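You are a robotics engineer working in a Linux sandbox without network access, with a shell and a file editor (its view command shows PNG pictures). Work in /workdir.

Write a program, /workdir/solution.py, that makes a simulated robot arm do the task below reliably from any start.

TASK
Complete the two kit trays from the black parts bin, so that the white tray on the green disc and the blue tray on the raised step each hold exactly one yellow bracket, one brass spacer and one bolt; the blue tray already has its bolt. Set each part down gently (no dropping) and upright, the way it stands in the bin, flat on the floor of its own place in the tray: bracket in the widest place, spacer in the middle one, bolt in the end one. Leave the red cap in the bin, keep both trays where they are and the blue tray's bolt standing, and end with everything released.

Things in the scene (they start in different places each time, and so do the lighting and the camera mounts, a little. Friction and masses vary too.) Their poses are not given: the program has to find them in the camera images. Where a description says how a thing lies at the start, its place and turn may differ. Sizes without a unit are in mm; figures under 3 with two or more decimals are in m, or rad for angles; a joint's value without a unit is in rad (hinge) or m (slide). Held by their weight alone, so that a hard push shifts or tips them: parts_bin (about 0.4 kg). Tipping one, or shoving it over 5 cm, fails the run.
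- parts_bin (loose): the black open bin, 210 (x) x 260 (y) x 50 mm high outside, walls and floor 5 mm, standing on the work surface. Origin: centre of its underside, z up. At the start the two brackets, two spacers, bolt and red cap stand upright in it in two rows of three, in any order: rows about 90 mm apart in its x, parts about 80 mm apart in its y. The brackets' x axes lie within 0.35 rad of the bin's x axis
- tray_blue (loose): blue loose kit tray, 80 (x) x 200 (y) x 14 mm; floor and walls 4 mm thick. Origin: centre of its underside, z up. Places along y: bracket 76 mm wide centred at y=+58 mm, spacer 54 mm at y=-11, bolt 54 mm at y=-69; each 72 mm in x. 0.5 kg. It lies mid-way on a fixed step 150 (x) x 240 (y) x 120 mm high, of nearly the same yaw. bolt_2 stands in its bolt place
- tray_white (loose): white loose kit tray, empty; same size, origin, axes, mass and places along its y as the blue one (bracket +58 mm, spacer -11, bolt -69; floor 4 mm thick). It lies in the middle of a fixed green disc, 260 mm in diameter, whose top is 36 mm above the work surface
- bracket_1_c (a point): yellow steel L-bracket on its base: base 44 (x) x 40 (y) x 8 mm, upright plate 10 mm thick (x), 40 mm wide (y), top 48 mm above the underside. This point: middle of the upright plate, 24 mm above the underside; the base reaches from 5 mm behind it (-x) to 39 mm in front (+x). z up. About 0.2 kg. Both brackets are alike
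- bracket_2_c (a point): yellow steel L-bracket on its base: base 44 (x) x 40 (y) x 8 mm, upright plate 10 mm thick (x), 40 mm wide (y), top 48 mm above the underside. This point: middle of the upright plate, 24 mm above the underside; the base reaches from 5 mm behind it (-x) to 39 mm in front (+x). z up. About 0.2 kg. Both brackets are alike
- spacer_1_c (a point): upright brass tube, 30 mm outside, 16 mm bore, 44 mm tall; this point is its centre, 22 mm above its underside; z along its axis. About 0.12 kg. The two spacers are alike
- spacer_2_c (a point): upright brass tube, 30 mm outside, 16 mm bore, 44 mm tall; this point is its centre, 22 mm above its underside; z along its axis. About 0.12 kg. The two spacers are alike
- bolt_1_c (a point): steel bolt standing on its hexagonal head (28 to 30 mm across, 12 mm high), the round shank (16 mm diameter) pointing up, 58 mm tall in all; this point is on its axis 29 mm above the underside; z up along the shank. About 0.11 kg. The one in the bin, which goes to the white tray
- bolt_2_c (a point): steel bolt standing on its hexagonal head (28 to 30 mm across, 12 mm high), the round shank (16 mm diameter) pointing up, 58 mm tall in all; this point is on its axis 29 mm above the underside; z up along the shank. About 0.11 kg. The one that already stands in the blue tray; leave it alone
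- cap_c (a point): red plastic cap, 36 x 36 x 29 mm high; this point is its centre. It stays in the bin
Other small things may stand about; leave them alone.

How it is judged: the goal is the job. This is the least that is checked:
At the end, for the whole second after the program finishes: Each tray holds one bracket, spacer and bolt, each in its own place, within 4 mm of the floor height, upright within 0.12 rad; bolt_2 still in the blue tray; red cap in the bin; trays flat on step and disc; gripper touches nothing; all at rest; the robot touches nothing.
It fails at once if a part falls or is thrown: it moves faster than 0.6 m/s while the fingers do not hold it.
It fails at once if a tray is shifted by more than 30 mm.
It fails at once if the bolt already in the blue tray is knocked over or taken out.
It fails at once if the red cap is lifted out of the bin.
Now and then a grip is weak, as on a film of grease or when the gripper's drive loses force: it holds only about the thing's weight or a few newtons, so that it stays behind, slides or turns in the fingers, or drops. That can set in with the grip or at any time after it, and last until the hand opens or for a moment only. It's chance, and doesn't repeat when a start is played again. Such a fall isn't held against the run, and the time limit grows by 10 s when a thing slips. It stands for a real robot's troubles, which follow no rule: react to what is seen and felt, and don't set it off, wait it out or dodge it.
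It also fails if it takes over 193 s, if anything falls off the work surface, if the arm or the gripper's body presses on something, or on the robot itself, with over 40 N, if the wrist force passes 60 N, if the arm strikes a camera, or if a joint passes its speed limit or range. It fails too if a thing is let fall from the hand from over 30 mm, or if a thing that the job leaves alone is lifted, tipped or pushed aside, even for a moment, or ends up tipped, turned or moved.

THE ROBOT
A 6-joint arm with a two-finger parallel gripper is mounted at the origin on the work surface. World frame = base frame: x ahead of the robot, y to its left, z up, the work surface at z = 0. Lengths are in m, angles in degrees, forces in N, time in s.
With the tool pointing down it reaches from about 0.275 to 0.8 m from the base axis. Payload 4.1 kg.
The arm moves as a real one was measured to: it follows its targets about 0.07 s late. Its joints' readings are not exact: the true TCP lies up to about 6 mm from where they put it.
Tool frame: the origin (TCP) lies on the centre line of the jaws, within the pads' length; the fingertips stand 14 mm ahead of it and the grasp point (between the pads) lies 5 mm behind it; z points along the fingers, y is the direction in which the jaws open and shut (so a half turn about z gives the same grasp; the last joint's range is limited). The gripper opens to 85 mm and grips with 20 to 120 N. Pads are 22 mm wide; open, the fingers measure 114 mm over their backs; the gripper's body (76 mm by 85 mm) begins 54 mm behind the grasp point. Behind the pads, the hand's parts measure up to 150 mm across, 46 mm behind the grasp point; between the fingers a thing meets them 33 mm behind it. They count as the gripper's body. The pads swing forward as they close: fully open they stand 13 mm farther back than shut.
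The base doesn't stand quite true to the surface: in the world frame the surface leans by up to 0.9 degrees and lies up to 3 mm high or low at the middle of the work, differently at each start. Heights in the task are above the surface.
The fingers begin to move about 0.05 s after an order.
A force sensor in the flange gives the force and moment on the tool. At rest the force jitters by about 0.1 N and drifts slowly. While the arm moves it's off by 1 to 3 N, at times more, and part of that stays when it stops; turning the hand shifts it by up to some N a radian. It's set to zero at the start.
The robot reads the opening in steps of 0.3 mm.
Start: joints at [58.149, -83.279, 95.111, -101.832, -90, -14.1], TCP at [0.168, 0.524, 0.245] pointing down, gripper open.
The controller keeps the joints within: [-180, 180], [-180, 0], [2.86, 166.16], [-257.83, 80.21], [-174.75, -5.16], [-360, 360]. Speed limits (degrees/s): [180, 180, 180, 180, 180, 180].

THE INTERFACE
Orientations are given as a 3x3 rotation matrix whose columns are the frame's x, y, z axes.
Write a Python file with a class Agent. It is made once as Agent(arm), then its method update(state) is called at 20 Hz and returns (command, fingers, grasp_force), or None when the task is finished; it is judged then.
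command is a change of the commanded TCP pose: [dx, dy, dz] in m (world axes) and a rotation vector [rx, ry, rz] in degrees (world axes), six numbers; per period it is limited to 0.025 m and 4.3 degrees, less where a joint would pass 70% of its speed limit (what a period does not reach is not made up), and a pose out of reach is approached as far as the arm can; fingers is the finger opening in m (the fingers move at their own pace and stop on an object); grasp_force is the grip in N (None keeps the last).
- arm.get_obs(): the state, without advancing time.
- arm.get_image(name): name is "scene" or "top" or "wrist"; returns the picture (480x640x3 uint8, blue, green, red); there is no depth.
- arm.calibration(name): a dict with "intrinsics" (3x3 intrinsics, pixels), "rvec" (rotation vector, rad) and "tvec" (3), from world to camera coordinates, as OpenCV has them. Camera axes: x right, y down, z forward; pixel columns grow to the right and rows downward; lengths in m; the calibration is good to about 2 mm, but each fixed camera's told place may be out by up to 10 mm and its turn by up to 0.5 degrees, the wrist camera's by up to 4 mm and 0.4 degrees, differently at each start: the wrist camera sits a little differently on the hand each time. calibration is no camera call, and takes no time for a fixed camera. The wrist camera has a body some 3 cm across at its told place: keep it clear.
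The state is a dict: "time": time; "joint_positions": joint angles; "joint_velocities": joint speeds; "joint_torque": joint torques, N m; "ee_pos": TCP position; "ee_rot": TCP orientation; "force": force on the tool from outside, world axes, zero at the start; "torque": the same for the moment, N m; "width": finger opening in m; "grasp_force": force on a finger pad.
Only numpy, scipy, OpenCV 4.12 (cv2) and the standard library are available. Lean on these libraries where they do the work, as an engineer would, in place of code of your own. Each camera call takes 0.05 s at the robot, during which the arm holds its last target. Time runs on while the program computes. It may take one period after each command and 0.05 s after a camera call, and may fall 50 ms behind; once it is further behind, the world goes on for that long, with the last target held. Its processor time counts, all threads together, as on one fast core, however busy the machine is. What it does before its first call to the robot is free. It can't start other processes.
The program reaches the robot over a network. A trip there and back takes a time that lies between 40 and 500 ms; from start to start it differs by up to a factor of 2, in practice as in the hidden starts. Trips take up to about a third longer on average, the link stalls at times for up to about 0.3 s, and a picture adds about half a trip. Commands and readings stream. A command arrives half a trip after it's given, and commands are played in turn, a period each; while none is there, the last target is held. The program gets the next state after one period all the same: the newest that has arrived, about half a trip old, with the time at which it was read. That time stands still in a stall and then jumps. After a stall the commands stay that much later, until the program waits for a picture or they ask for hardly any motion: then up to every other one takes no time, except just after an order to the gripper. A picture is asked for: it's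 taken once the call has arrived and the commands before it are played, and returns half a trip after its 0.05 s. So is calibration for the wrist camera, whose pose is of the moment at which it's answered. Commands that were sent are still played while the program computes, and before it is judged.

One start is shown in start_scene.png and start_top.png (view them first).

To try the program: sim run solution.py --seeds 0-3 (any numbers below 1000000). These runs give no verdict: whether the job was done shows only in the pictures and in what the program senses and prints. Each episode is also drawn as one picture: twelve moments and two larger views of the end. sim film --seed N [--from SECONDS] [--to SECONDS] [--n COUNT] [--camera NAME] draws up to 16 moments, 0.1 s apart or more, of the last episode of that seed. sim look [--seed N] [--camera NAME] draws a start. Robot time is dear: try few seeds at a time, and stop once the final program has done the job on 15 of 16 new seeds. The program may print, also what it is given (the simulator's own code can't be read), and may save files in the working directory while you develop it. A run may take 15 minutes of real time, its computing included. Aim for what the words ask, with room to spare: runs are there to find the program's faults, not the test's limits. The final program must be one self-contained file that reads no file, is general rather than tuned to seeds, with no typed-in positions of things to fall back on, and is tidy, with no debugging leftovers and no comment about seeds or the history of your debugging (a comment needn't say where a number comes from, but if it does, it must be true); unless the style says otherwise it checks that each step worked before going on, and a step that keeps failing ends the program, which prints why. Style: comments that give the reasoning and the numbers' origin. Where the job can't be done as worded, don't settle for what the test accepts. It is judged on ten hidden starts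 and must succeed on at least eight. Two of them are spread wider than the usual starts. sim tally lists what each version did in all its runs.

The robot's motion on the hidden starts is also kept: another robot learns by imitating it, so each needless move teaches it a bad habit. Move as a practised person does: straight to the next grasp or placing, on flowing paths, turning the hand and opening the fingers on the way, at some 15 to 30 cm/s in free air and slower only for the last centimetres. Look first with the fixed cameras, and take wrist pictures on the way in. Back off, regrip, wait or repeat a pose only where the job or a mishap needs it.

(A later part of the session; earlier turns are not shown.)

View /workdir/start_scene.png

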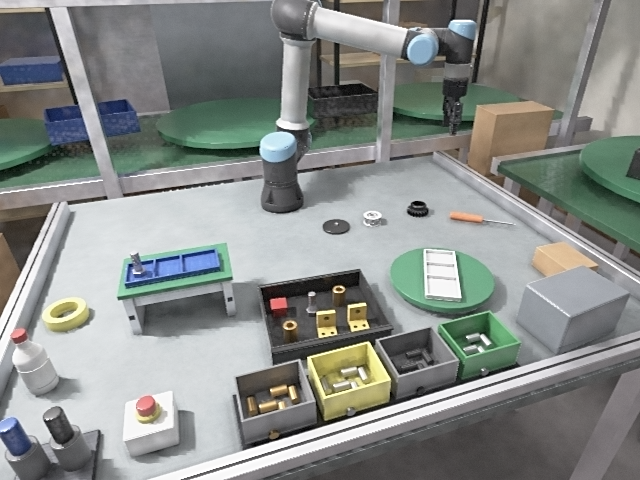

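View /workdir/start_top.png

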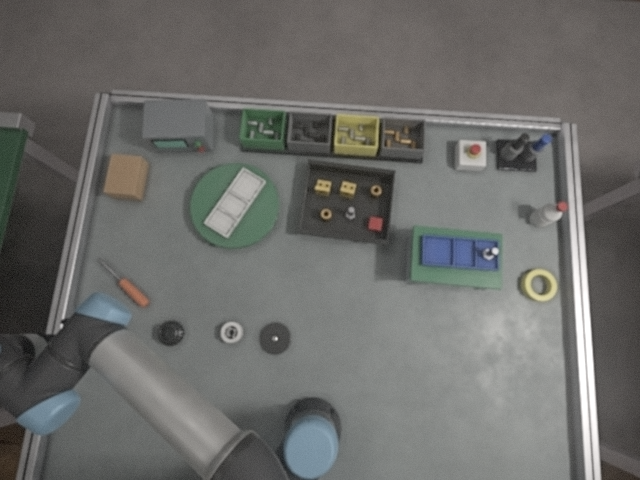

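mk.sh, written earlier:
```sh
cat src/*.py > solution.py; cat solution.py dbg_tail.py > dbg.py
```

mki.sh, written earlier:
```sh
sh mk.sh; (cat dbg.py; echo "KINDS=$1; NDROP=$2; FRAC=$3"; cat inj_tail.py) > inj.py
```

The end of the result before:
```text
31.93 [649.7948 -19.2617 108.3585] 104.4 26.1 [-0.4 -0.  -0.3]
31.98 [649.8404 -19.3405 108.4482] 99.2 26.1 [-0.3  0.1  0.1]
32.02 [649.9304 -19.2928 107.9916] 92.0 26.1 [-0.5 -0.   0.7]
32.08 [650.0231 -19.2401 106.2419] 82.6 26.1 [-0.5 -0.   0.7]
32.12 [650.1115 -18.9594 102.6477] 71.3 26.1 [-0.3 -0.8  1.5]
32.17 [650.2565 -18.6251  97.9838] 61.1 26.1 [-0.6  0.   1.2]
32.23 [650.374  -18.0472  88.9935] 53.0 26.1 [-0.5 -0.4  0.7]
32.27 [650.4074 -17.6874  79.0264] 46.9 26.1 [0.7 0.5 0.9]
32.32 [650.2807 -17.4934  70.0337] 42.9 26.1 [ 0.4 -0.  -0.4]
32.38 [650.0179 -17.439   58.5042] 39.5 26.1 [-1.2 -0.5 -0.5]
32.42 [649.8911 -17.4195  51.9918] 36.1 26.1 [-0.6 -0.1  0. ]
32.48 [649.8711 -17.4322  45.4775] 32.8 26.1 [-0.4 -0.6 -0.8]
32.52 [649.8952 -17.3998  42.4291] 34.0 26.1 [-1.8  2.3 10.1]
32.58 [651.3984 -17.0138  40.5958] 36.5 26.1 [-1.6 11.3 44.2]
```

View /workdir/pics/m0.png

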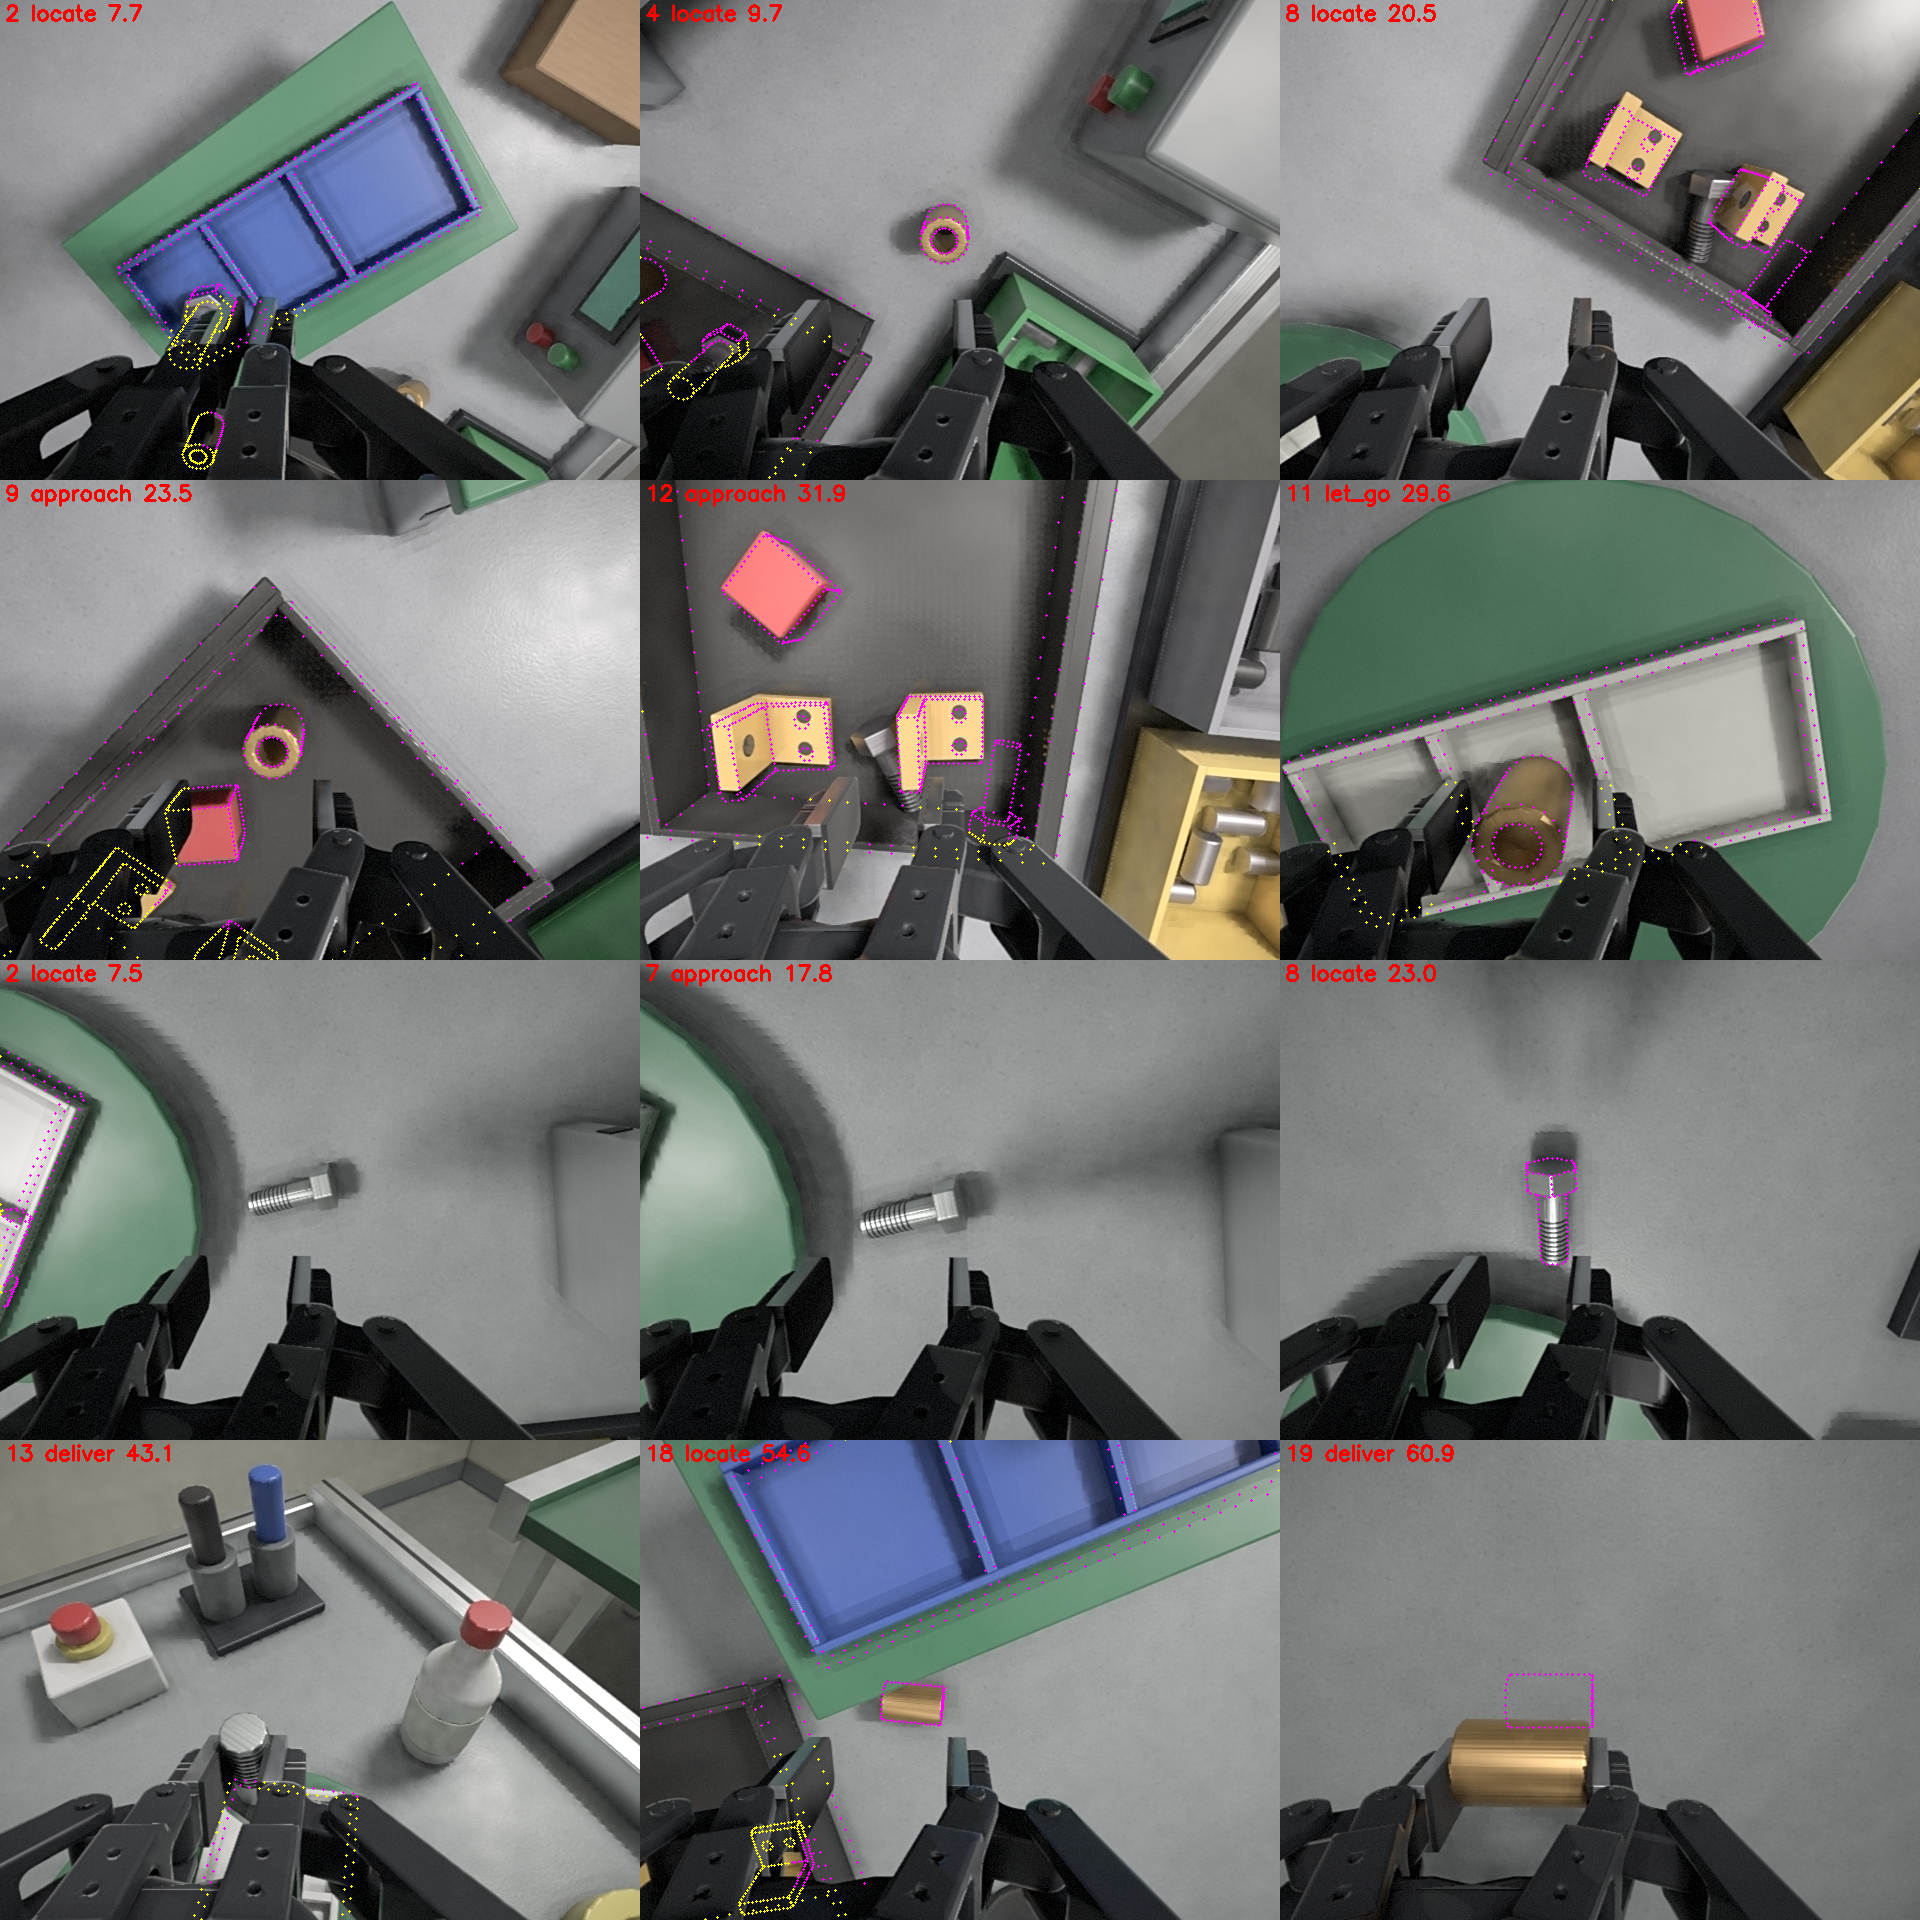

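```bash
cd /workdir && wc -l src/*.py && cat src/10_vision.py src/20_survey.py
```

```bash
cd /workdir && cat src/30_hand.py src/40_motion.py
```

```bash
cd /workdir && cat src/50_cell.py
```

```bash
cd /workdir && cat src/60_plan.py
```

```bash
cd /workdir && cat src/70_agent.py; cat mk.sh mki.sh dbg_tail.py dev.py show.py; sim tally
```

```text
  397 src/10_vision.py
  162 src/20_survey.py
  110 src/30_hand.py
   76 src/40_motion.py
  374 src/50_cell.py
  317 src/60_plan.py
  374 src/70_agent.py
 1810 total
from copy import copy
from dataclasses import dataclass, field, replace
from functools import cached_property, lru_cache
from itertools import product

import cv2
import numpy as np
from scipy.ndimage import gaussian_filter1d
from scipy.spatial import ConvexHull
from scipy.spatial.transform import Rotation

MM = 0.001
UP = np.array([0.0, 0.0, 1.0])


# --------------------------------------------------------------------------
# Poses and shapes
# --------------------------------------------------------------------------

def turn(rotvec):
    """Rotation matrix of a rotation vector in rad."""
    return cv2.Rodrigues(np.asarray(rotvec, float))[0]


def rotvec_of(matrix):
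    return Rotation.from_matrix(matrix).as_rotvec()


def wrap(angle):
    return (angle + np.pi) % (2 * np.pi) - np.pi


class Pose:
    """A rigid placement: `pose * other` chains, `pose.map` moves points."""

    def __init__(self, pos=(0, 0, 0), rot=np.eye(3)):
        self.pos = np.array(pos, float)
        self.rot = np.array(rot, float)

    def __mul__(self, other):
        return Pose(self.map(other.pos), self.rot @ other.rot)

    def map(self, points):
        return np.asarray(points) @ self.rot.T + self.pos

    def inverse(self):
        return Pose(-self.rot.T @ self.pos, self.rot.T)

    def shifted(self, offset):
        return Pose(self.pos + offset, self.rot)

    @property
    def yaw(self):
        return np.arctan2(self.rot[1, 0], self.rot[0, 0])

    @property
    def lean(self):
        """Angle between the frame's z axis and the vertical."""
        return np.arccos(np.clip(self.rot[2, 2], -1, 1))


def flat(x, y, z, yaw=0.0):
    return Pose((x, y, z), turn(UP * yaw))


def ring(radius, z, count=24):
    angle = np.arange(count) * 2 * np.pi / count
    return np.c_[radius * np.cos(angle), radius * np.sin(angle), np.full(count, z)]


def rectangle(x0, x1, y0, y1, z):
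    return np.array([[x0, y0, z], [x1, y0, z], [x1, y1, z], [x0, y1, z]], float)


def block(x0, x1, y0, y1, z0, z1):
    return np.r_[rectangle(x0, x1, y0, y1, z0), rectangle(x0, x1, y0, y1, z1)]


def loop(corners):
    return list(zip(corners, np.roll(corners, -1, axis=0)))


def prism_edges(corners):
    """Edges of a prism given as one end face followed by the other."""
    near, far = np.split(corners, 2)
    return loop(near) + loop(far) + list(zip(near, far))


class Shape:
    """What a camera can see of a thing.  Given in mm, kept in m.

    edges are sharp edges; solids are convex pieces, which hide edges behind
    them; rounds are cylinders (radius, z0, z1) about z, whose outline depends
    on the viewpoint.
    """

    def __init__(self, edges, solids=(), rounds=(), spacing=3.0):
        points, tangents = [], []
        for a, b in edges:
            length = np.linalg.norm(b - a)
            count = max(1, round(length / spacing))
            points.append(a + np.outer((np.arange(count) + 0.5) / count, b - a))
            tangents.append(np.tile((b - a) / length, (count, 1)))
        self.points = np.vstack(points) * MM
        self.tangents = np.vstack(tangents)
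        self.solids = [solid * MM for solid in solids]
        self.faces = [np.unique(ConvexHull(solid).equations.round(6), axis=0) for solid in self.solids]
        self.rounds = [np.array(cylinder) * MM for cylinder in rounds]
        self.spacing = spacing * MM
        self.middle = (self.points.min(axis=0) + self.points.max(axis=0)) / 2

    def hides(self, points, eye):
        """Which points (shape frame) have one of the solids between them and the eye."""
        hidden = np.zeros(len(points), bool)
        for faces in self.faces:
            # The solid is shrunk by 0.3 mm so that it does not hide its own front edges.
            outside = points @ faces[:, :3].T + faces[:, 3] + 0.3 * MM
            slope = (eye - points) @ faces[:, :3].T + 1e-12
            cross = -outside / slope
            enter = np.where(slope < 0, cross, 0).max(axis=1)
            leave = np.where(slope > 0, cross, 1).min(axis=1)
            hidden |= np.maximum(enter, 0) < leave
        return hidden

    def visible(self, eye):
        """Edge points and their tangents as seen from the eye, in the shape's frame."""
        points, tangents = [self.points], [self.tangents]
        for radius, z0, z1 in self.rounds:
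            z = np.arange(z0 + self.spacing / 2, z1, self.spacing)
            spread = np.arccos(min(1.0, radius / max(np.hypot(eye[0], eye[1]), 1e-9)))
            for angle in np.arctan2(eye[1], eye[0]) + np.array([-spread, spread]):
                points.append(np.outer(z, UP) + radius * np.array([np.cos(angle), np.sin(angle), 0]))
                tangents.append(np.tile(UP, (len(z), 1)))
        points, tangents = np.vstack(points), np.vstack(tangents)
        seen = ~self.hides(points, eye)
        return points[seen], tangents[seen]


def bracket_shape():
    profile = np.array([[-5, 0], [39, 0], [39, 8], [5, 8], [5, 48], [-5, 48]], float)
    corners = np.vstack([np.insert(profile, 1, y, axis=1) for y in (-20, 20)])
    # Two 9 mm holes in the base, as measured in wrist pictures.
    holes = [edge for y in (-10, 10) for edge in loop(ring(4.5, 8, 8) + (25, y, 0))]
    return Shape(prism_edges(corners) + holes, [block(-5, 39, -20, 20, 0, 8), block(-5, 5, -20, 20, 0, 48)])


def spacer_shape():
    """In wrist pictures the tube measures 3 % under its size, which would read as 7 mm of distance."""
    rims = [ring(0.97 * radius, z) for radius in (15, 8) for z in (0, 44)]
    return Shape(sum(map(loop, rims), []), [np.r_[rims[0], rims[1]]], [(0.97 * 15, 0, 44)])


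def bolt_shape():
    head = np.r_[ring(15, 0, 6), ring(15, 12, 6)]
    shank = np.r_[ring(8, 12, 16), ring(8, 58, 16)]
    return Shape(prism_edges(head) + loop(shank[:16]) + loop(shank[16:]), [head, shank], [(8, 12, 58)])


# Centre and width of each place along the tray's y axis, in mm.
PLACES = {"bracket": (58, 76), "spacer": (-11, 54), "bolt": (-69, 54)}


def tray_shape():
    walls = [block(x - 2, x + 2, -100, 100, 0, 14) for x in (-38, 38)]
    walls += [block(-40, 40, y - 2, y + 2, 0, 14) for y in (-98, -40, 18, 98)]
    rims = [rectangle(-36, 36, y - width / 2, y + width / 2, 14) for y, width in PLACES.values()]
    edges = prism_edges(block(-40, 40, -100, 100, 0, 14)) + sum(map(loop, rims), [])
    return Shape(edges, [block(-40, 40, -100, 100, 0, 4)] + walls, spacing=6)


def bin_shape():
    """The long walls carry an outward lip, 8 mm wide in wrist pictures."""
    walls = [block(side * 100, side * 105, -130, 130, 0, 50) for side in (-1, 1)]
    walls += [block(-105, 105, side * 125, side * 130, 0, 50) for side in (-1, 1)]
    lips = [block(side * 100, side * 113, -130, 130, 46, 50) for side in (-1, 1)]
    edges = prism_edges(block(-100, 100, -125, 125, 5, 50)) + loop(rectangle(-113, 113, -130, 130, 50))
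    return Shape(edges + loop(rectangle(-105, 105, -130, 130, 0)), [block(-105, 105, -130, 130, 0, 5)] + walls + lips, spacing=12)


def box_shape(*extent, spacing=3.0):
    return Shape(prism_edges(block(*extent)), [block(*extent)], spacing=spacing)


# All origins are on the underside (the bracket's below the middle of its plate).
SHAPES = {"bracket": bracket_shape(), "spacer": spacer_shape(), "bolt": bolt_shape(),
          "cap": box_shape(-18, 18, -18, 18, 0, 29)}
# How often an upright part looks the same in a full turn (the spacer: at every step tried).
REPEATS = {"bracket": 1, "spacer": 24, "bolt": 6, "cap": 4}
TRAY = tray_shape()
BIN = bin_shape()
STEP = Shape(loop(rectangle(-75, 75, -120, 120, 120)), [block(-75, 75, -120, 120, 0, 120)], spacing=10)
BIN_FLOOR, TRAY_FLOOR = 5 * MM, 4 * MM
TRAY_HEIGHT = {"white": 36 * MM, "blue": 120 * MM}


# --------------------------------------------------------------------------
# Pictures: finding a known shape by its edges
# --------------------------------------------------------------------------

# Slope of `View.tone` per pixel at which an edge stands clear of the sensor noise.
EDGE_NOISE = 0.22


class View:
    """A picture with the camera's pose.  `covered` marks pixels to ignore."""

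    def __init__(self, image, intrinsics, camera, covered=None):
        self.image = image
        self.intrinsics = intrinsics
        self.camera = camera
        self.covered = np.zeros(image.shape[:2], np.uint8) if covered is None else covered
        self.masks = {}
        # The square root evens out contrast between the black bin and the white tray.
        self.tone = cv2.GaussianBlur(cv2.sqrt(image.astype(np.float32)), (5, 5), 0.9)

    def project(self, points):
        local = (np.asarray(points) - self.camera.pos) @ self.camera.rot @ self.intrinsics.T
        return local[..., :2] / np.maximum(local[..., 2:], 1e-3)

    def on_level(self, pixels, z):
        """Where the rays through the pixels meet the level z."""
        pixels = np.asarray(pixels, float)
        rays = np.insert(pixels, 2, 1, axis=-1) @ np.linalg.inv(self.intrinsics).T @ self.camera.rot.T
        return self.camera.pos + rays * (z - self.camera.pos[2]) / rays[..., 2:]

    def scale(self, point):
        """Pixels per metre at the point."""
        return self.intrinsics[0, 0] / max((point - self.camera.pos) @ self.camera.rot[:, 2], 1e-3)

    def shows(self, pixels):
        col, row = np.rint(pixels).astype(int).T
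        height, width = self.covered.shape
        inside = (col > 2) & (col < width - 3) & (row > 2) & (row < height - 3)
        return inside & (self.covered[row.clip(0, height - 1), col.clip(0, width - 1)] == 0)

    def colour(self, name):
        """Mask of a colour, by differences between channels, which glare hardly changes.

        Each limit is about half of what the thing showed in sample pictures.
        """
        if not self.masks:
            picture = cv2.blur(self.image, (3, 3))
            # The grey table, floor and hand fill most of any picture: they set the white balance.
            samples = picture[::8, ::8].reshape(-1, 3).astype(float) + 1
            cast = np.median(samples / samples.mean(axis=1, keepdims=True), axis=0).clip(0.95, 1.05)
            blue, green, red = cv2.split(cv2.transform(picture, np.diag(1 / cast)))
            for key, more, less, limit in (("green", green, cv2.max(red, blue), 7),
                                           ("blue", blue, cv2.max(red, green), 28),
                                           ("warm", cv2.min(red, green), blue, 12),
                                           ("red", red, cv2.add(cv2.max(green, blue), cv2.absdiff(green, blue)), 24)):
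                self.masks[key] = cv2.inRange(cv2.subtract(more, less), limit, 255)
        return self.masks[name] & ~self.covered

    def blobs(self, mask, z, smallest, largest):
        """(centre, outline, area) on the level z of the mask's blobs with an area in the range."""
        found = []
        for contour in cv2.findContours(mask, cv2.RETR_EXTERNAL, cv2.CHAIN_APPROX_SIMPLE)[0]:
            if len(contour) < 4:
                continue
            outline = self.on_level(contour[:, 0], z)[:, :2].astype(np.float32)
            moments = cv2.moments(outline / MM)
            area = moments["m00"] * MM ** 2
            if smallest < area < largest:
                centre = np.array([moments["m10"], moments["m01"]]) / moments["m00"] * MM
                found.append((np.r_[centre, z], outline, area))
        return found

    def edges(self, shape, pose, others=()):
        """World points, pixels and pixel normals of the shape's edges that nothing solid hides."""
        points, tangents = shape.visible(pose.inverse().map(self.camera.pos))
        points, tangents = pose.map(points), tangents @ pose.rot.T
        for other, where in others:
            into = where.inverse()
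            seen = ~other.hides(into.map(points), into.map(self.camera.pos))
            points, tangents = points[seen], tangents[seen]
        pixels = self.project(points)
        along = self.project(points + tangents * MM) - pixels
        length = np.linalg.norm(along, axis=1)
        # An edge that points at the camera has no direction in the picture.
        keep = length > 0.25 * MM * self.scale(pose.pos)
        return points[keep], pixels[keep], (along[:, ::-1] * (1, -1))[keep] / length[keep, None]

    def directions(self, low, high, blur):
        """Edge direction in a window, as complex numbers of twice the angle.

        Doubling makes dark-to-light and light-to-dark alike, which shiny parts
        need.  The size is near 1 on any clear edge and near 0 in noise.
        """
        size = tuple(int(n) for n in high - low)
        move = np.float32([[1, 0, -low[0]], [0, 1, -low[1]]])
        tone = cv2.warpAffine(self.tone, move, size, flags=cv2.INTER_NEAREST, borderMode=cv2.BORDER_REPLICATE)
        covered = cv2.warpAffine(self.covered, move, size, flags=cv2.INTER_NEAREST, borderValue=1)
        gx, gy = (cv2.Sobel(tone, -1, *order, scale=1 / 8) for order in ((1, 0), (0, 1)))
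        xx, yy, xy = (cv2.transform(a * b, np.ones((1, 3))) for a, b in ((gx, gx), (gy, gy), (gx, gy)))
        doubled = np.dstack([xx - yy, 2 * xy]) * ((covered == 0) / (xx + yy + EDGE_NOISE ** 2))[..., None]
        if blur:
            doubled = cv2.GaussianBlur(doubled, (0, 0), blur)
        return np.ascontiguousarray(doubled, np.float32).view(np.complex64)[..., 0]

    def search(self, shape, poses, reach, stride=2):
        """Slide each candidate pose sideways by up to `reach`.  Returns (score, pose), best first."""
        span = int(reach * self.scale(poses[0].pos) / stride) + 1
        steps = np.arange(-span, span + 1) * stride
        shifts = np.stack(np.meshgrid(steps, steps), axis=-1).reshape(-1, 2)
        seen = [self.edges(shape, pose)[1:] for pose in poses]
        every = np.vstack([pixels for pixels, _ in seen])
        low = np.floor(every.min(axis=0)).astype(int) - steps[-1] - 2
        high = np.ceil(every.max(axis=0)).astype(int) + steps[-1] + 2
        window = self.directions(low, high, 0.6 * stride)
        index = np.array([1, window.shape[1]])
        results = []
        for pose, (pixels, normals) in zip(poses, seen):
            cells = np.rint(pixels - low).astype(int) @ index
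            expected = ((normals @ (1, -1j)) ** 2).astype(np.complex64)
            scores = (window.ravel()[(shifts @ index)[:, None] + cells] @ expected).real / len(cells)
            best = scores.argmax()
            middle = pose.map(shape.middle)
            moved = self.on_level(self.project(middle) + shifts[best], middle[2])
            results.append((float(scores[best]), pose.shifted(moved - middle)))
        return sorted(results, key=lambda result: -result[0])

    def match(self, shape, pose):
        """How well the picture's edges run with the shape's at this very pose (0..1), allowing for some being hidden."""
        return self.search(shape, [pose], 0, stride=1)[0][0] / max(self.share_shown(shape, pose), 0.7)

    def edge_offsets(self, pixels, normals, reach):
        """Distance along each normal to the best edge within `reach` pixels, and how clear it is (0..1)."""
        steps = np.arange(-reach - 2, reach + 3)
        grid = (pixels[:, None] + normals[:, None] * steps[:, None]).astype(np.float32)
        along = (normals[:, None, ::-1] * (1, -1)).astype(np.float32)
        profile = sum(cv2.remap(self.tone, grid + side * along, None, cv2.INTER_LINEAR,
                                borderMode=cv2.BORDER_REPLICATE) for side in (-1.5, 0, 1.5)) / 3
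        slope = np.linalg.norm(profile[:, 2:] - profile[:, :-2], axis=2) / 2
        left, mid, right = slope[:, :-2], slope[:, 1:-1], slope[:, 2:]
        clear = mid ** 2 / (mid ** 2 + EDGE_NOISE ** 2) * ((mid >= left) & (mid > right))
        pick = np.arange(len(mid)), (clear * np.exp(-0.5 * (steps[2:-2] / reach) ** 2)).argmax(axis=1)
        bend = np.minimum(left[pick] - 2 * mid[pick] + right[pick], -1e-6)
        return steps[2:-2][pick[1]] + np.clip((left[pick] - right[pick]) / (2 * bend), -0.5, 0.5), clear[pick]

    def refine(self, shape, pose, slack, others=(), reaches=(5, 4, 3, 2, 2)):
        """Fit the pose to the picture's edges (robust Gauss-Newton).

        slack is how far the pose may be out: x, y, z in m and turns about the
        world axes in rad; zero holds that freedom.  Returns the pose and the
        share of its visible edges that were found in the picture.
        """
        slack = np.asarray(slack, float)
        total = np.zeros(6)
        support = 0.0
        for reach in reaches:
            points, pixels, normals = self.edges(shape, pose, others)
            shown = self.shows(pixels)
            if shown.sum() < 12:
                return pose, 0.0
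            points, pixels, normals = points[shown], pixels[shown], normals[shown]
            offsets, clear = self.edge_offsets(pixels, normals, reach)
            middle = pose.map(shape.middle)
            moved = self.project(points[:, None] + np.eye(3) * 1e-5) - pixels[:, None]
            push = np.einsum("nij,nj->ni", moved, normals) / 1e-5
            jacobian = np.c_[push, np.cross(points - middle, push)] * slack
            step = np.zeros(6)
            for _ in range(3):
                misfit = offsets - jacobian @ step
                # Neighbouring edge points err together, so each counts for a quarter.
                weight = 0.25 * clear / (1 + (misfit / (0.5 * reach)) ** 2) ** 2
                weighted = jacobian.T * weight
                step = np.linalg.solve(weighted @ jacobian + np.eye(6), weighted @ offsets - total)
            total += step
            spin = turn(step[3:] * slack[3:])
            pose = Pose(middle + spin @ (pose.pos - middle) + step[:3] * slack[:3], spin @ pose.rot)
            support = float(np.mean(clear * (np.abs(offsets - jacobian @ step) < 1.3)))
        return pose, support

    def best_fit(self, shape, guesses, slack, others=()):
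        """Refine each guess and keep the one with most support."""
        return max((self.refine(shape, guess, slack, others) for guess in guesses), key=lambda fit: fit[1])

    def silhouette(self, solids, pose, grow=0):
        mask = np.zeros(self.covered.shape, np.uint8)
        for solid in solids:
            cv2.fillConvexPoly(mask, cv2.convexHull(np.rint(self.project(pose.map(solid))).astype(np.int32)), 255)
        return cv2.dilate(mask, None, iterations=grow) if grow else mask

    def share_shown(self, shape, pose):
        pixels = self.edges(shape, pose)[1]
        return self.shows(pixels).mean() if len(pixels) else 0.0

    def without(self, mask):
        """The same picture with more of it ignored."""
        view = copy(self)
        view.covered = self.covered | mask
        return view


def sliding(xy, z=0.0, yaw=0.1):
    """Slack of a thing that rests on a level surface."""
    return (xy, xy, z, 0, 0, yaw)


# --------------------------------------------------------------------------
# The first look: everything from the top camera, good to about 15 mm
# --------------------------------------------------------------------------

class Failure(Exception):
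    """A step that cannot be made to work; ends the program."""


def long_axis_yaw(outline):
    """Yaw of a frame whose y axis runs along the outline's long side."""
    corners = cv2.boxPoints(cv2.minAreaRect(outline))
    side = max(corners[1] - corners[0], corners[2] - corners[1], key=np.linalg.norm)
    return np.arctan2(side[1], side[0]) - np.pi / 2


def fit_tray(view, centre, yaw, height):
    """Both ways round are tried; only the dividers tell them apart."""
    fits = []
    for flip in (0, np.pi):
        guesses = [flat(*centre[:2], height, yaw + flip + delta) for delta in np.radians([-4, -2, 0, 2, 4])]
        pose = view.search(TRAY, guesses, 12 * MM, stride=1)[0][1]
        pose = view.refine(TRAY, pose, sliding(5 * MM), reaches=(2, 2))[0]
        fits.append((view.search(TRAY, [pose], 0, stride=1)[0][0], pose))
    return max(fits, key=lambda fit: fit[0])


def green_contrast(view, tray):
    """How much greener the picture is just outside the tray's outline than just inside it."""
    corners = cv2.convexHull(view.project(tray.map(np.vstack(TRAY.solids))).astype(np.float32))[:, 0]
    sides = np.roll(corners, -1, axis=0) - corners
    lengths = np.linalg.norm(sides, axis=1)
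    index = np.repeat(np.arange(len(sides)), (lengths // 4).astype(int))
    pixels = corners[index] + sides[index] * ((np.arange(len(index)) * 0.618) % 1)[:, None]
    outward = (sides[:, ::-1] * (1, -1) / (lengths[:, None] + 1e-9))[index]
    shown = view.shows(pixels)
    if not shown.any():
        return 0.0
    outside, inside = (cv2.remap(view.tone, (pixels + side * outward)[None, shown].astype(np.float32), None,
                                 cv2.INTER_LINEAR)[0] @ (-0.5, 1, -0.5) for side in (2, -2))
    return max(0.0, float(np.mean(outside - inside)))


def find_trays(view):
    """Each tray is a 200 x 80 mm hole in a green patch (disc or step); colour tells which."""
    green, blue = view.colour("green"), view.colour("blue")
    green = cv2.morphologyEx(green, cv2.MORPH_OPEN, np.ones((3, 3), np.uint8))
    # A tray is about 30 pixels wide, so a 51-pixel closing bridges it.
    patches = cv2.morphologyEx(green, cv2.MORPH_CLOSE, cv2.getStructuringElement(cv2.MORPH_ELLIPSE, (51, 51)))
    white = cv2.morphologyEx(patches & ~green & ~blue, cv2.MORPH_OPEN, np.ones((9, 9), np.uint8))
    trays = {}
    for name, mask in (("white", white), ("blue", blue)):
        fits = []
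        for _, outline, _ in view.blobs(mask, TRAY_HEIGHT[name] + 14 * MM, 0.009, 0.022):
            centre = cv2.minAreaRect(outline)[0]
            fits.append(fit_tray(view, centre, long_axis_yaw(outline), TRAY_HEIGHT[name]))
        if not fits:
            raise Failure(f"the {name} tray is not in sight")
        trays[name] = max(fits, key=lambda fit: fit[0])[1]
    return trays


def find_bin(view):
    """The bin's black varies too much with glare, so it is found by its contents and then by its rim."""
    level = BIN_FLOOR + 25 * MM
    spots = [centre for centre, _, _ in view.blobs(view.colour("warm") | view.colour("red"), level, 4e-4, 4.5e-3)]
    spots = np.array([spot for spot in spots if 0.2 < np.hypot(*spot[:2]) < 0.9]).reshape(-1, 3)
    groups = {tuple(np.flatnonzero(np.linalg.norm(spots - spot, axis=1) < 0.23)) for spot in spots}
    fits = []
    for group in groups:
        if len(group) >= 3:
            middle = (spots[list(group)].min(axis=0) + spots[list(group)].max(axis=0)) / 2
            guesses = [flat(*middle[:2], 0, yaw) for yaw in np.radians(np.arange(-90, 90, 3))]
            score, pose = view.search(BIN, guesses, 60 * MM)[0]
            inside = (np.abs(pose.inverse().map(spots)[:, :2]) < (0.1, 0.125)).all(axis=1).sum()
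            fits.append((score * min(inside, 5), pose))
    if not fits:
        raise Failure("the parts bin is not in sight")
    return view.refine(BIN, max(fits, key=lambda fit: fit[0])[1], sliding(5 * MM), reaches=(2, 2))[0]


def find_step(view, tray):
    """The step is within about 15 mm and 10 degrees of the tray it carries."""
    guesses = [flat(*tray.pos[:2], 0, tray.yaw + delta) for delta in np.radians(np.arange(-16, 17, 2))]
    return view.search(STEP, guesses, 25 * MM)[0][1]


def resting(kind, centre, level, ups=(UP,), steps=24):
    """Poses of a part around `centre`, at rest on the level with one of its directions `ups` pointing up."""
    shape, poses = SHAPES[kind], []
    for up in ups:
        tipped = Rotation.align_vectors([UP], [up])[0].as_matrix()
        lowest = (np.vstack(shape.solids) @ tipped[2]).min()
        # An upright part repeats itself as it turns: only one repeat need be tried.
        count = max(1, steps // REPEATS[kind]) if up[2] > 0.99 else steps
        for yaw in np.arange(count) * 2 * np.pi / steps:
            rot = turn(UP * yaw) @ tipped
            poses.append(Pose(np.r_[centre[:2] - (rot @ shape.middle)[:2], level - lowest], rot))
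    return poses


def clutter_in(view):
    """Pixels of the top picture on something or its outline: the bare table is smooth and grey."""
    gx, gy = (cv2.Sobel(cv2.blur(view.tone, (3, 3)), -1, *order, scale=1 / 8) for order in ((1, 0), (0, 1)))
    edges = cv2.inRange(np.sqrt((gx ** 2 + gy ** 2).sum(axis=2)), 2 * EDGE_NOISE, 99)
    return cv2.morphologyEx(edges | view.colour("warm"), cv2.MORPH_CLOSE, np.ones((7, 7), np.uint8))


def densest(view, mask, level):
    """Where on the level a 22 mm square holds most of the mask, or None if under half of it."""
    size = int(22 * MM * view.intrinsics[0, 0] / (view.camera.pos[2] - level)) | 1
    density = cv2.blur(cv2.blur(mask, (size, size)), (size, size))
    _, peak, _, pixel = cv2.minMaxLoc(density)
    return view.on_level(pixel, level) if peak > 90 else None


def best_match(view, candidates, centre, mask):
    """The (score, kind, pose) among candidates {kind: poses} that best explains edges and colour at `centre`."""
    scale = view.scale(centre)
    near = cv2.circle(np.zeros_like(mask), np.rint(view.project(centre)).astype(int).tolist(),
                      int(33 * MM * scale), 255, -1) & mask
    matches = []
    for kind, poses in candidates.items():
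        for score, pose in view.search(SHAPES[kind], poses, 16 * MM, 1 if scale < 800 else 2)[:5]:
            body = view.silhouette(SHAPES[kind].solids, pose) & ~view.covered
            overlap = cv2.countNonZero(body & mask) / max(cv2.countNonZero(body | near), 1)
            matches.append((score * overlap ** 2, kind, pose))
    return max(matches, key=lambda match: match[0])


def standing_in_bin(view, bin_pose, wanted, known):
    """Find upright parts of the wanted kinds in the bin, beside the known ones.  Returns (kind, pose) pairs."""
    level = bin_pose.pos[2] + BIN_FLOOR
    inside = view.silhouette([block(-92, 92, -117, 117, 5, 50) * MM], bin_pose)
    grow = max(1, round(5 * MM * view.scale(bin_pose.pos)))
    for part in known:
        inside &= ~view.silhouette(part.shape.solids, part.pose, grow)
    found = []
    for colour, kinds in (("red", ["cap"]), ("warm", ["bracket", "spacer"])):
        for _ in range(5):
            open_kinds = [kind for kind in kinds if wanted.count(kind) > [k for k, _ in found].count(kind)]
            mask = view.colour(colour) & inside
            centre = densest(view, mask, level + 25 * MM) if open_kinds else None
            if centre is None:
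                break
            score, kind, pose = best_match(view, {k: resting(k, centre, level) for k in open_kinds}, centre, mask)
            inside &= ~view.silhouette(SHAPES[kind].solids, pose, grow)
            if score > 0.08:
                found.append((kind, pose))
    if "bolt" in wanted:
        # Steel has no colour of its own, but the bolt's flat ends are brighter than the floor around them.
        size = int(40 * MM * view.scale(bin_pose.pos)) | 1
        grey = cv2.blur(view.image[..., 0], (3, 3))
        raised = cv2.morphologyEx(grey, cv2.MORPH_TOPHAT, np.ones((size, size), np.uint8))
        raised &= inside & ~(view.colour("warm") | view.colour("red") | view.covered)
        pixel = cv2.minMaxLoc(cv2.GaussianBlur(raised, (0, 0), size / 6))[3]
        guesses = resting("bolt", view.on_level(pixel, level + 35 * MM), level)
        score, pose = view.without(~inside).search(SHAPES["bolt"], guesses, 16 * MM, 1 if size < 30 else 2)[0]
        if score > 0.2:
            found.append(("bolt", pose))
    return found
```

```text


# --------------------------------------------------------------------------
# The hand: what it hides from its camera and how much room it takes
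# --------------------------------------------------------------------------

def fingertip(opening):
    """Fingertips' distance ahead of the TCP in mm, for an opening in mm.

    The pads ride on a parallelogram: 14 mm ahead when shut, 13 mm less when open.
    """
    return 14.0 - 13.0 * (max(opening - 10, 0) / 75) ** 2


def hand_solids(opening):
    """Convex pieces of the fingers and body in the tool frame, in m.

    The main sizes are the task's; the links between them were matched to wrist pictures.
    """
    gap, tip = opening / MM / 2, fingertip(opening / MM)
    finger = [np.r_[rectangle(-11, 11, gap, gap + 8, tip), block(-11, 11, gap, gap + 14.5, tip - 12, tip - 42)],
              np.r_[block(-15, 15, gap + 1, gap + 14, tip - 39, tip - 50), rectangle(-19, 19, 7, 22, -84)],
              np.r_[rectangle(-12, 12, gap + 5, gap + 15, tip - 41), rectangle(-14, 14, 40, 70, -100),
                    block(-12, 12, gap + 12, gap + 33, tip - 48, tip - 58)]]
    body = [np.r_[rectangle(-19, 19, -20, 20, -70), block(-38, 38, -42.5, 42.5, -105, -120)]]
    return [solid * MM for solid in finger + [solid * (1, -1, 1) for solid in finger] + body]


def true_mount(view, told, opening):
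    """Correct the camera's told place on the hand (out by up to 4 mm) by where it sees the open pads.

    The view's camera pose must be `told`, so that the picture is in the tool frame.
    """
    gap, tip = opening / MM / 2, fingertip(opening / MM)
    # The pads' crisp edges, as measured in wrist pictures: 20 mm wide inside the rounding, 7.3 mm thick.
    edges = [((10, gap + 7.3, tip - 2), (10, gap + 7.3, tip - 30))]
    for side, length in ((-1, 34), (1, 20)):
        edges += [((10, side * (gap + 1), tip), (10, side * (gap + 6.3), tip)),
                  ((8, side * gap, tip), (-8, side * gap, tip)),
                  ((-10, side * gap, tip - 4), (-10, side * gap, tip - length))]
    pads = Shape(np.array(edges, float), spacing=1.0)
    guess = view.search(pads, [Pose(UP * z * MM) for z in (-4, -2, 0, 2, 4)], 7 * MM)[0][1]
    seen, support = view.refine(pads, guess, (3 * MM, 3 * MM, 3 * MM, 0, 0, 0), reaches=(4, 3, 2))
    return told.shifted(-seen.pos) if support > 0.5 and np.linalg.norm(seen.pos) < 9 * MM else told


def surface_points(solid, spacing):
    """Points about `spacing` apart all over a convex solid."""
    points = [solid]
    for triangle in solid[ConvexHull(solid).simplices]:
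        count = int(np.linalg.norm(triangle - np.roll(triangle, 1, axis=0), axis=1).max() / spacing) + 1
        i, j = np.tril_indices(count + 1)
        points.append(np.c_[count - i, i - j, j] @ triangle / count)
    points = np.vstack(points)
    return points[np.unique(np.floor(points / spacing), axis=0, return_index=True)[1]]


@lru_cache(maxsize=None)
def hand_points(opening_mm):
    """Points on the hand in the tool frame, and the height each should keep above things.

    Only the fingers may come near a surface.  The body is taken at its full 76 x 85 mm;
    the camera is a 38 mm cube, for its 30 mm and the doubt about its place.
    """
    solids = hand_solids(opening_mm * MM)
    fingers = np.vstack([surface_points(solid, 6 * MM) for solid in solids[0:6:3]])
    bulk = solids[1:3] + solids[4:6] + [block(-38, 38, -42.5, 42.5, -59, -160) * MM,
                                        block(51, 89, 5, 43, -109, -147) * MM]
    bulk = np.vstack([surface_points(solid, 14 * MM) for solid in bulk])
    return np.vstack([fingers, bulk]), np.r_[np.full(len(fingers), 1 * MM), np.full(len(bulk), 8 * MM)]


def wrist_joints(pose):
    """Centres of the three wrist housings for a hand pose, the one on the forearm last.

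    The lengths are a UR5e's with a 159 mm tool; they reproduce the task's start pose.
    """
    third = pose.pos - pose.rot[:, 2] * 0.259
    base = np.arctan2(third[1], third[0]) - np.arcsin(min(1.0, 0.1333 / np.hypot(third[0], third[1])))
    across = np.array([-np.sin(base), np.cos(base), 0.0])
    link = np.cross(pose.rot[:, 2], across)
    second = third - 0.0997 * link / np.linalg.norm(link)
    return np.array([third, second, second - 0.1333 * across])


def find_in_hand(view, hand, opening, kind, expected):
    """Pose of the held part in the tool frame, or None.  It may have slid down or turned about the jaws."""
    shape = SHAPES[kind]
    view = copy(view)
    view.camera = hand.inverse() * view.camera
    # The camera sits to one side: only the finger on that side and the body are in front of the part.
    solids = hand_solids(opening + 2 * MM)
    view.covered = view.silhouette(solids[:3] + solids[6:], Pose())
    sinking = -hand.rot[2] * (1, 0, 1)
    # Unmoved is likelier than slid, and slid than turned, so each must fit clearly better than the last.
    stories = [([0], [0], 1.0), ([0], range(4, 29, 2), 0.87)]
    # A bolt that hangs below the pads has no reason to turn, and from its end a turn cannot be told from a slide.
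    if kind != "bolt" or expected.rot[2, 2] > -0.95:
        stories.append(([-10, 10, -20, 20, -30, 30, -42, 42], range(0, 16, 5), 0.72))
    fits = []
    for angles, slides, weight in stories:
        guesses = [Pose(sinking * slide * MM, turn((0, np.radians(angle), 0))) * expected
                   for angle, slide in product(angles, slides)]
        # The jaws hold it to the middle; that is what gives its distance from the camera away.
        slack = (1.5 * MM, 0.3 * MM, 1.5 * MM, 0.01, 0.04, 0.25 if kind == "bolt" else 0.01)
        for _, guess in view.search(shape, guesses, (3 if any(angles) else 1) * MM)[:2]:
            pose = view.refine(shape, guess, slack, reaches=(5, 3, 2))[0]
            fits.append((weight * view.search(shape, [pose], 0, stride=1)[0][0], pose))
    score, pose = max(fits, key=lambda fit: fit[0])
    return pose if score > 0.18 else None


# --------------------------------------------------------------------------
# Motion: rounded paths, timed within speed and acceleration limits
# --------------------------------------------------------------------------

PERIOD = 0.05
CRUISE = 0.28                   # m/s in free air
CAREFUL = 0.07                  # m/s over the last and first centimetres
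ACCELERATION = 0.9              # m/s2
TURN_RATE = np.radians(75)      # rad/s; the controller allows 86 degrees/s
DOWN = np.diag([1.0, -1.0, -1.0])


def tilt_and_heading(rot):
    """Split a hand orientation into a tilt from straight down (a level rotation vector) and a yaw."""
    axis = np.cross(-UP, rot[:, 2])
    size = np.linalg.norm(axis)
    tilt = axis * np.arctan2(size, -rot[2, 2]) / max(size, 1e-12)
    return tilt, Pose(rot=turn(-tilt) @ rot).yaw


def turning(rot_from, rot_to):
    """Orientation as a function of the share turned.  Tilt and yaw change apart, so the tilt never overshoots."""
    (tilt0, yaw0), (tilt1, yaw1) = tilt_and_heading(rot_from), tilt_and_heading(rot_to)
    return lambda share: turn(tilt0 + share * (tilt1 - tilt0)) @ turn(UP * (yaw0 + share * wrap(yaw1 - yaw0))) @ DOWN


def evenly(points, gap=2 * MM):
    run = np.r_[0, np.cumsum(np.linalg.norm(np.diff(points, axis=0), axis=1) + 1e-9)]
    even = np.linspace(0, run[-1], max(20, int(run[-1] / gap)))
    return np.column_stack([np.interp(even, run, axis) for axis in points.T])


def rounded(corners, blend):
    """Evenly spaced points along a polyline, smoothed over `blend` metres.

    A right-angled corner is cut by 0.56 blend.  Mirroring about the ends keeps them in place.
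    """
    points = evenly(np.array(corners))
    count = len(points)
    gap = np.linalg.norm(np.diff(points, axis=0), axis=1).mean() + 1e-9
    padded = np.pad(points, ((count - 1, count - 1), (0, 0)), "reflect", reflect_type="odd")
    return evenly(gaussian_filter1d(padded, min(blend / gap, count / 5), axis=0)[count - 1:2 * count - 1])


def timed(points, rot_from, rot_to, still=(0.0, 0.0), slow=(0.0, 0.0), end_speed=0.0):
    """One pose per period along the evenly spaced points.

    The hand turns on the way, except over the first and last `still` metres;
    the first and last `slow` metres are taken carefully.
    """
    orientation = turning(rot_from, rot_to)
    # A tilted hand makes the wrist joints turn up to twice as fast as itself.
    sweep = np.linalg.norm(rotvec_of(orientation(0.55) @ orientation(0.45).T)) * 10
    sweep /= max(0.5, min(-rot_from[2, 2], -rot_to[2, 2]))
    gap = max(np.linalg.norm(np.diff(points, axis=0), axis=1).mean(), 1e-6)
    run = np.arange(len(points)) * gap
    still = np.array(still) * min(1.0, 0.7 * run[-1] / (sum(still) + 1e-9))
    share = np.clip((run - still[0]) / (run[-1] - still.sum()), 0, 1)
    # The turn eases in and out over a fifth of its stretch each.
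    rate = np.minimum(np.minimum(share, 1 - share) / 0.2, 1.0)
    turned = np.cumsum(rate) / rate.sum()
    bend = np.r_[0, np.linalg.norm(np.diff(points, 2, axis=0), axis=1), 0] / gap ** 2
    speed = np.minimum(CRUISE, np.sqrt(1.5 * ACCELERATION / (bend + 1e-9)))
    speed = np.minimum(speed, TURN_RATE / (np.gradient(turned, gap) * sweep + 1e-9))
    careful = (run < slow[0]) | (run > run[-1] - slow[1])
    speed[careful] = np.minimum(speed[careful], CAREFUL)
    speed[0], speed[-1] = 0.0, end_speed
    gain = 2 * ACCELERATION * run
    speed = np.sqrt(np.minimum(np.minimum.accumulate(speed ** 2 - gain) + gain,
                               np.minimum.accumulate((speed ** 2 + gain)[::-1])[::-1] - gain).clip(0))
    clock = np.r_[0, np.cumsum(2 * gap / (speed[1:] + speed[:-1] + 1e-9))]
    ticks = np.linspace(0, clock[-1], int(np.ceil(clock[-1] / PERIOD)) + 1)[1:]
    track = np.column_stack([np.interp(ticks, clock, axis) for axis in (*points.T, turned)])
    return [Pose(row[:3], orientation(row[3])) for row in track]
```

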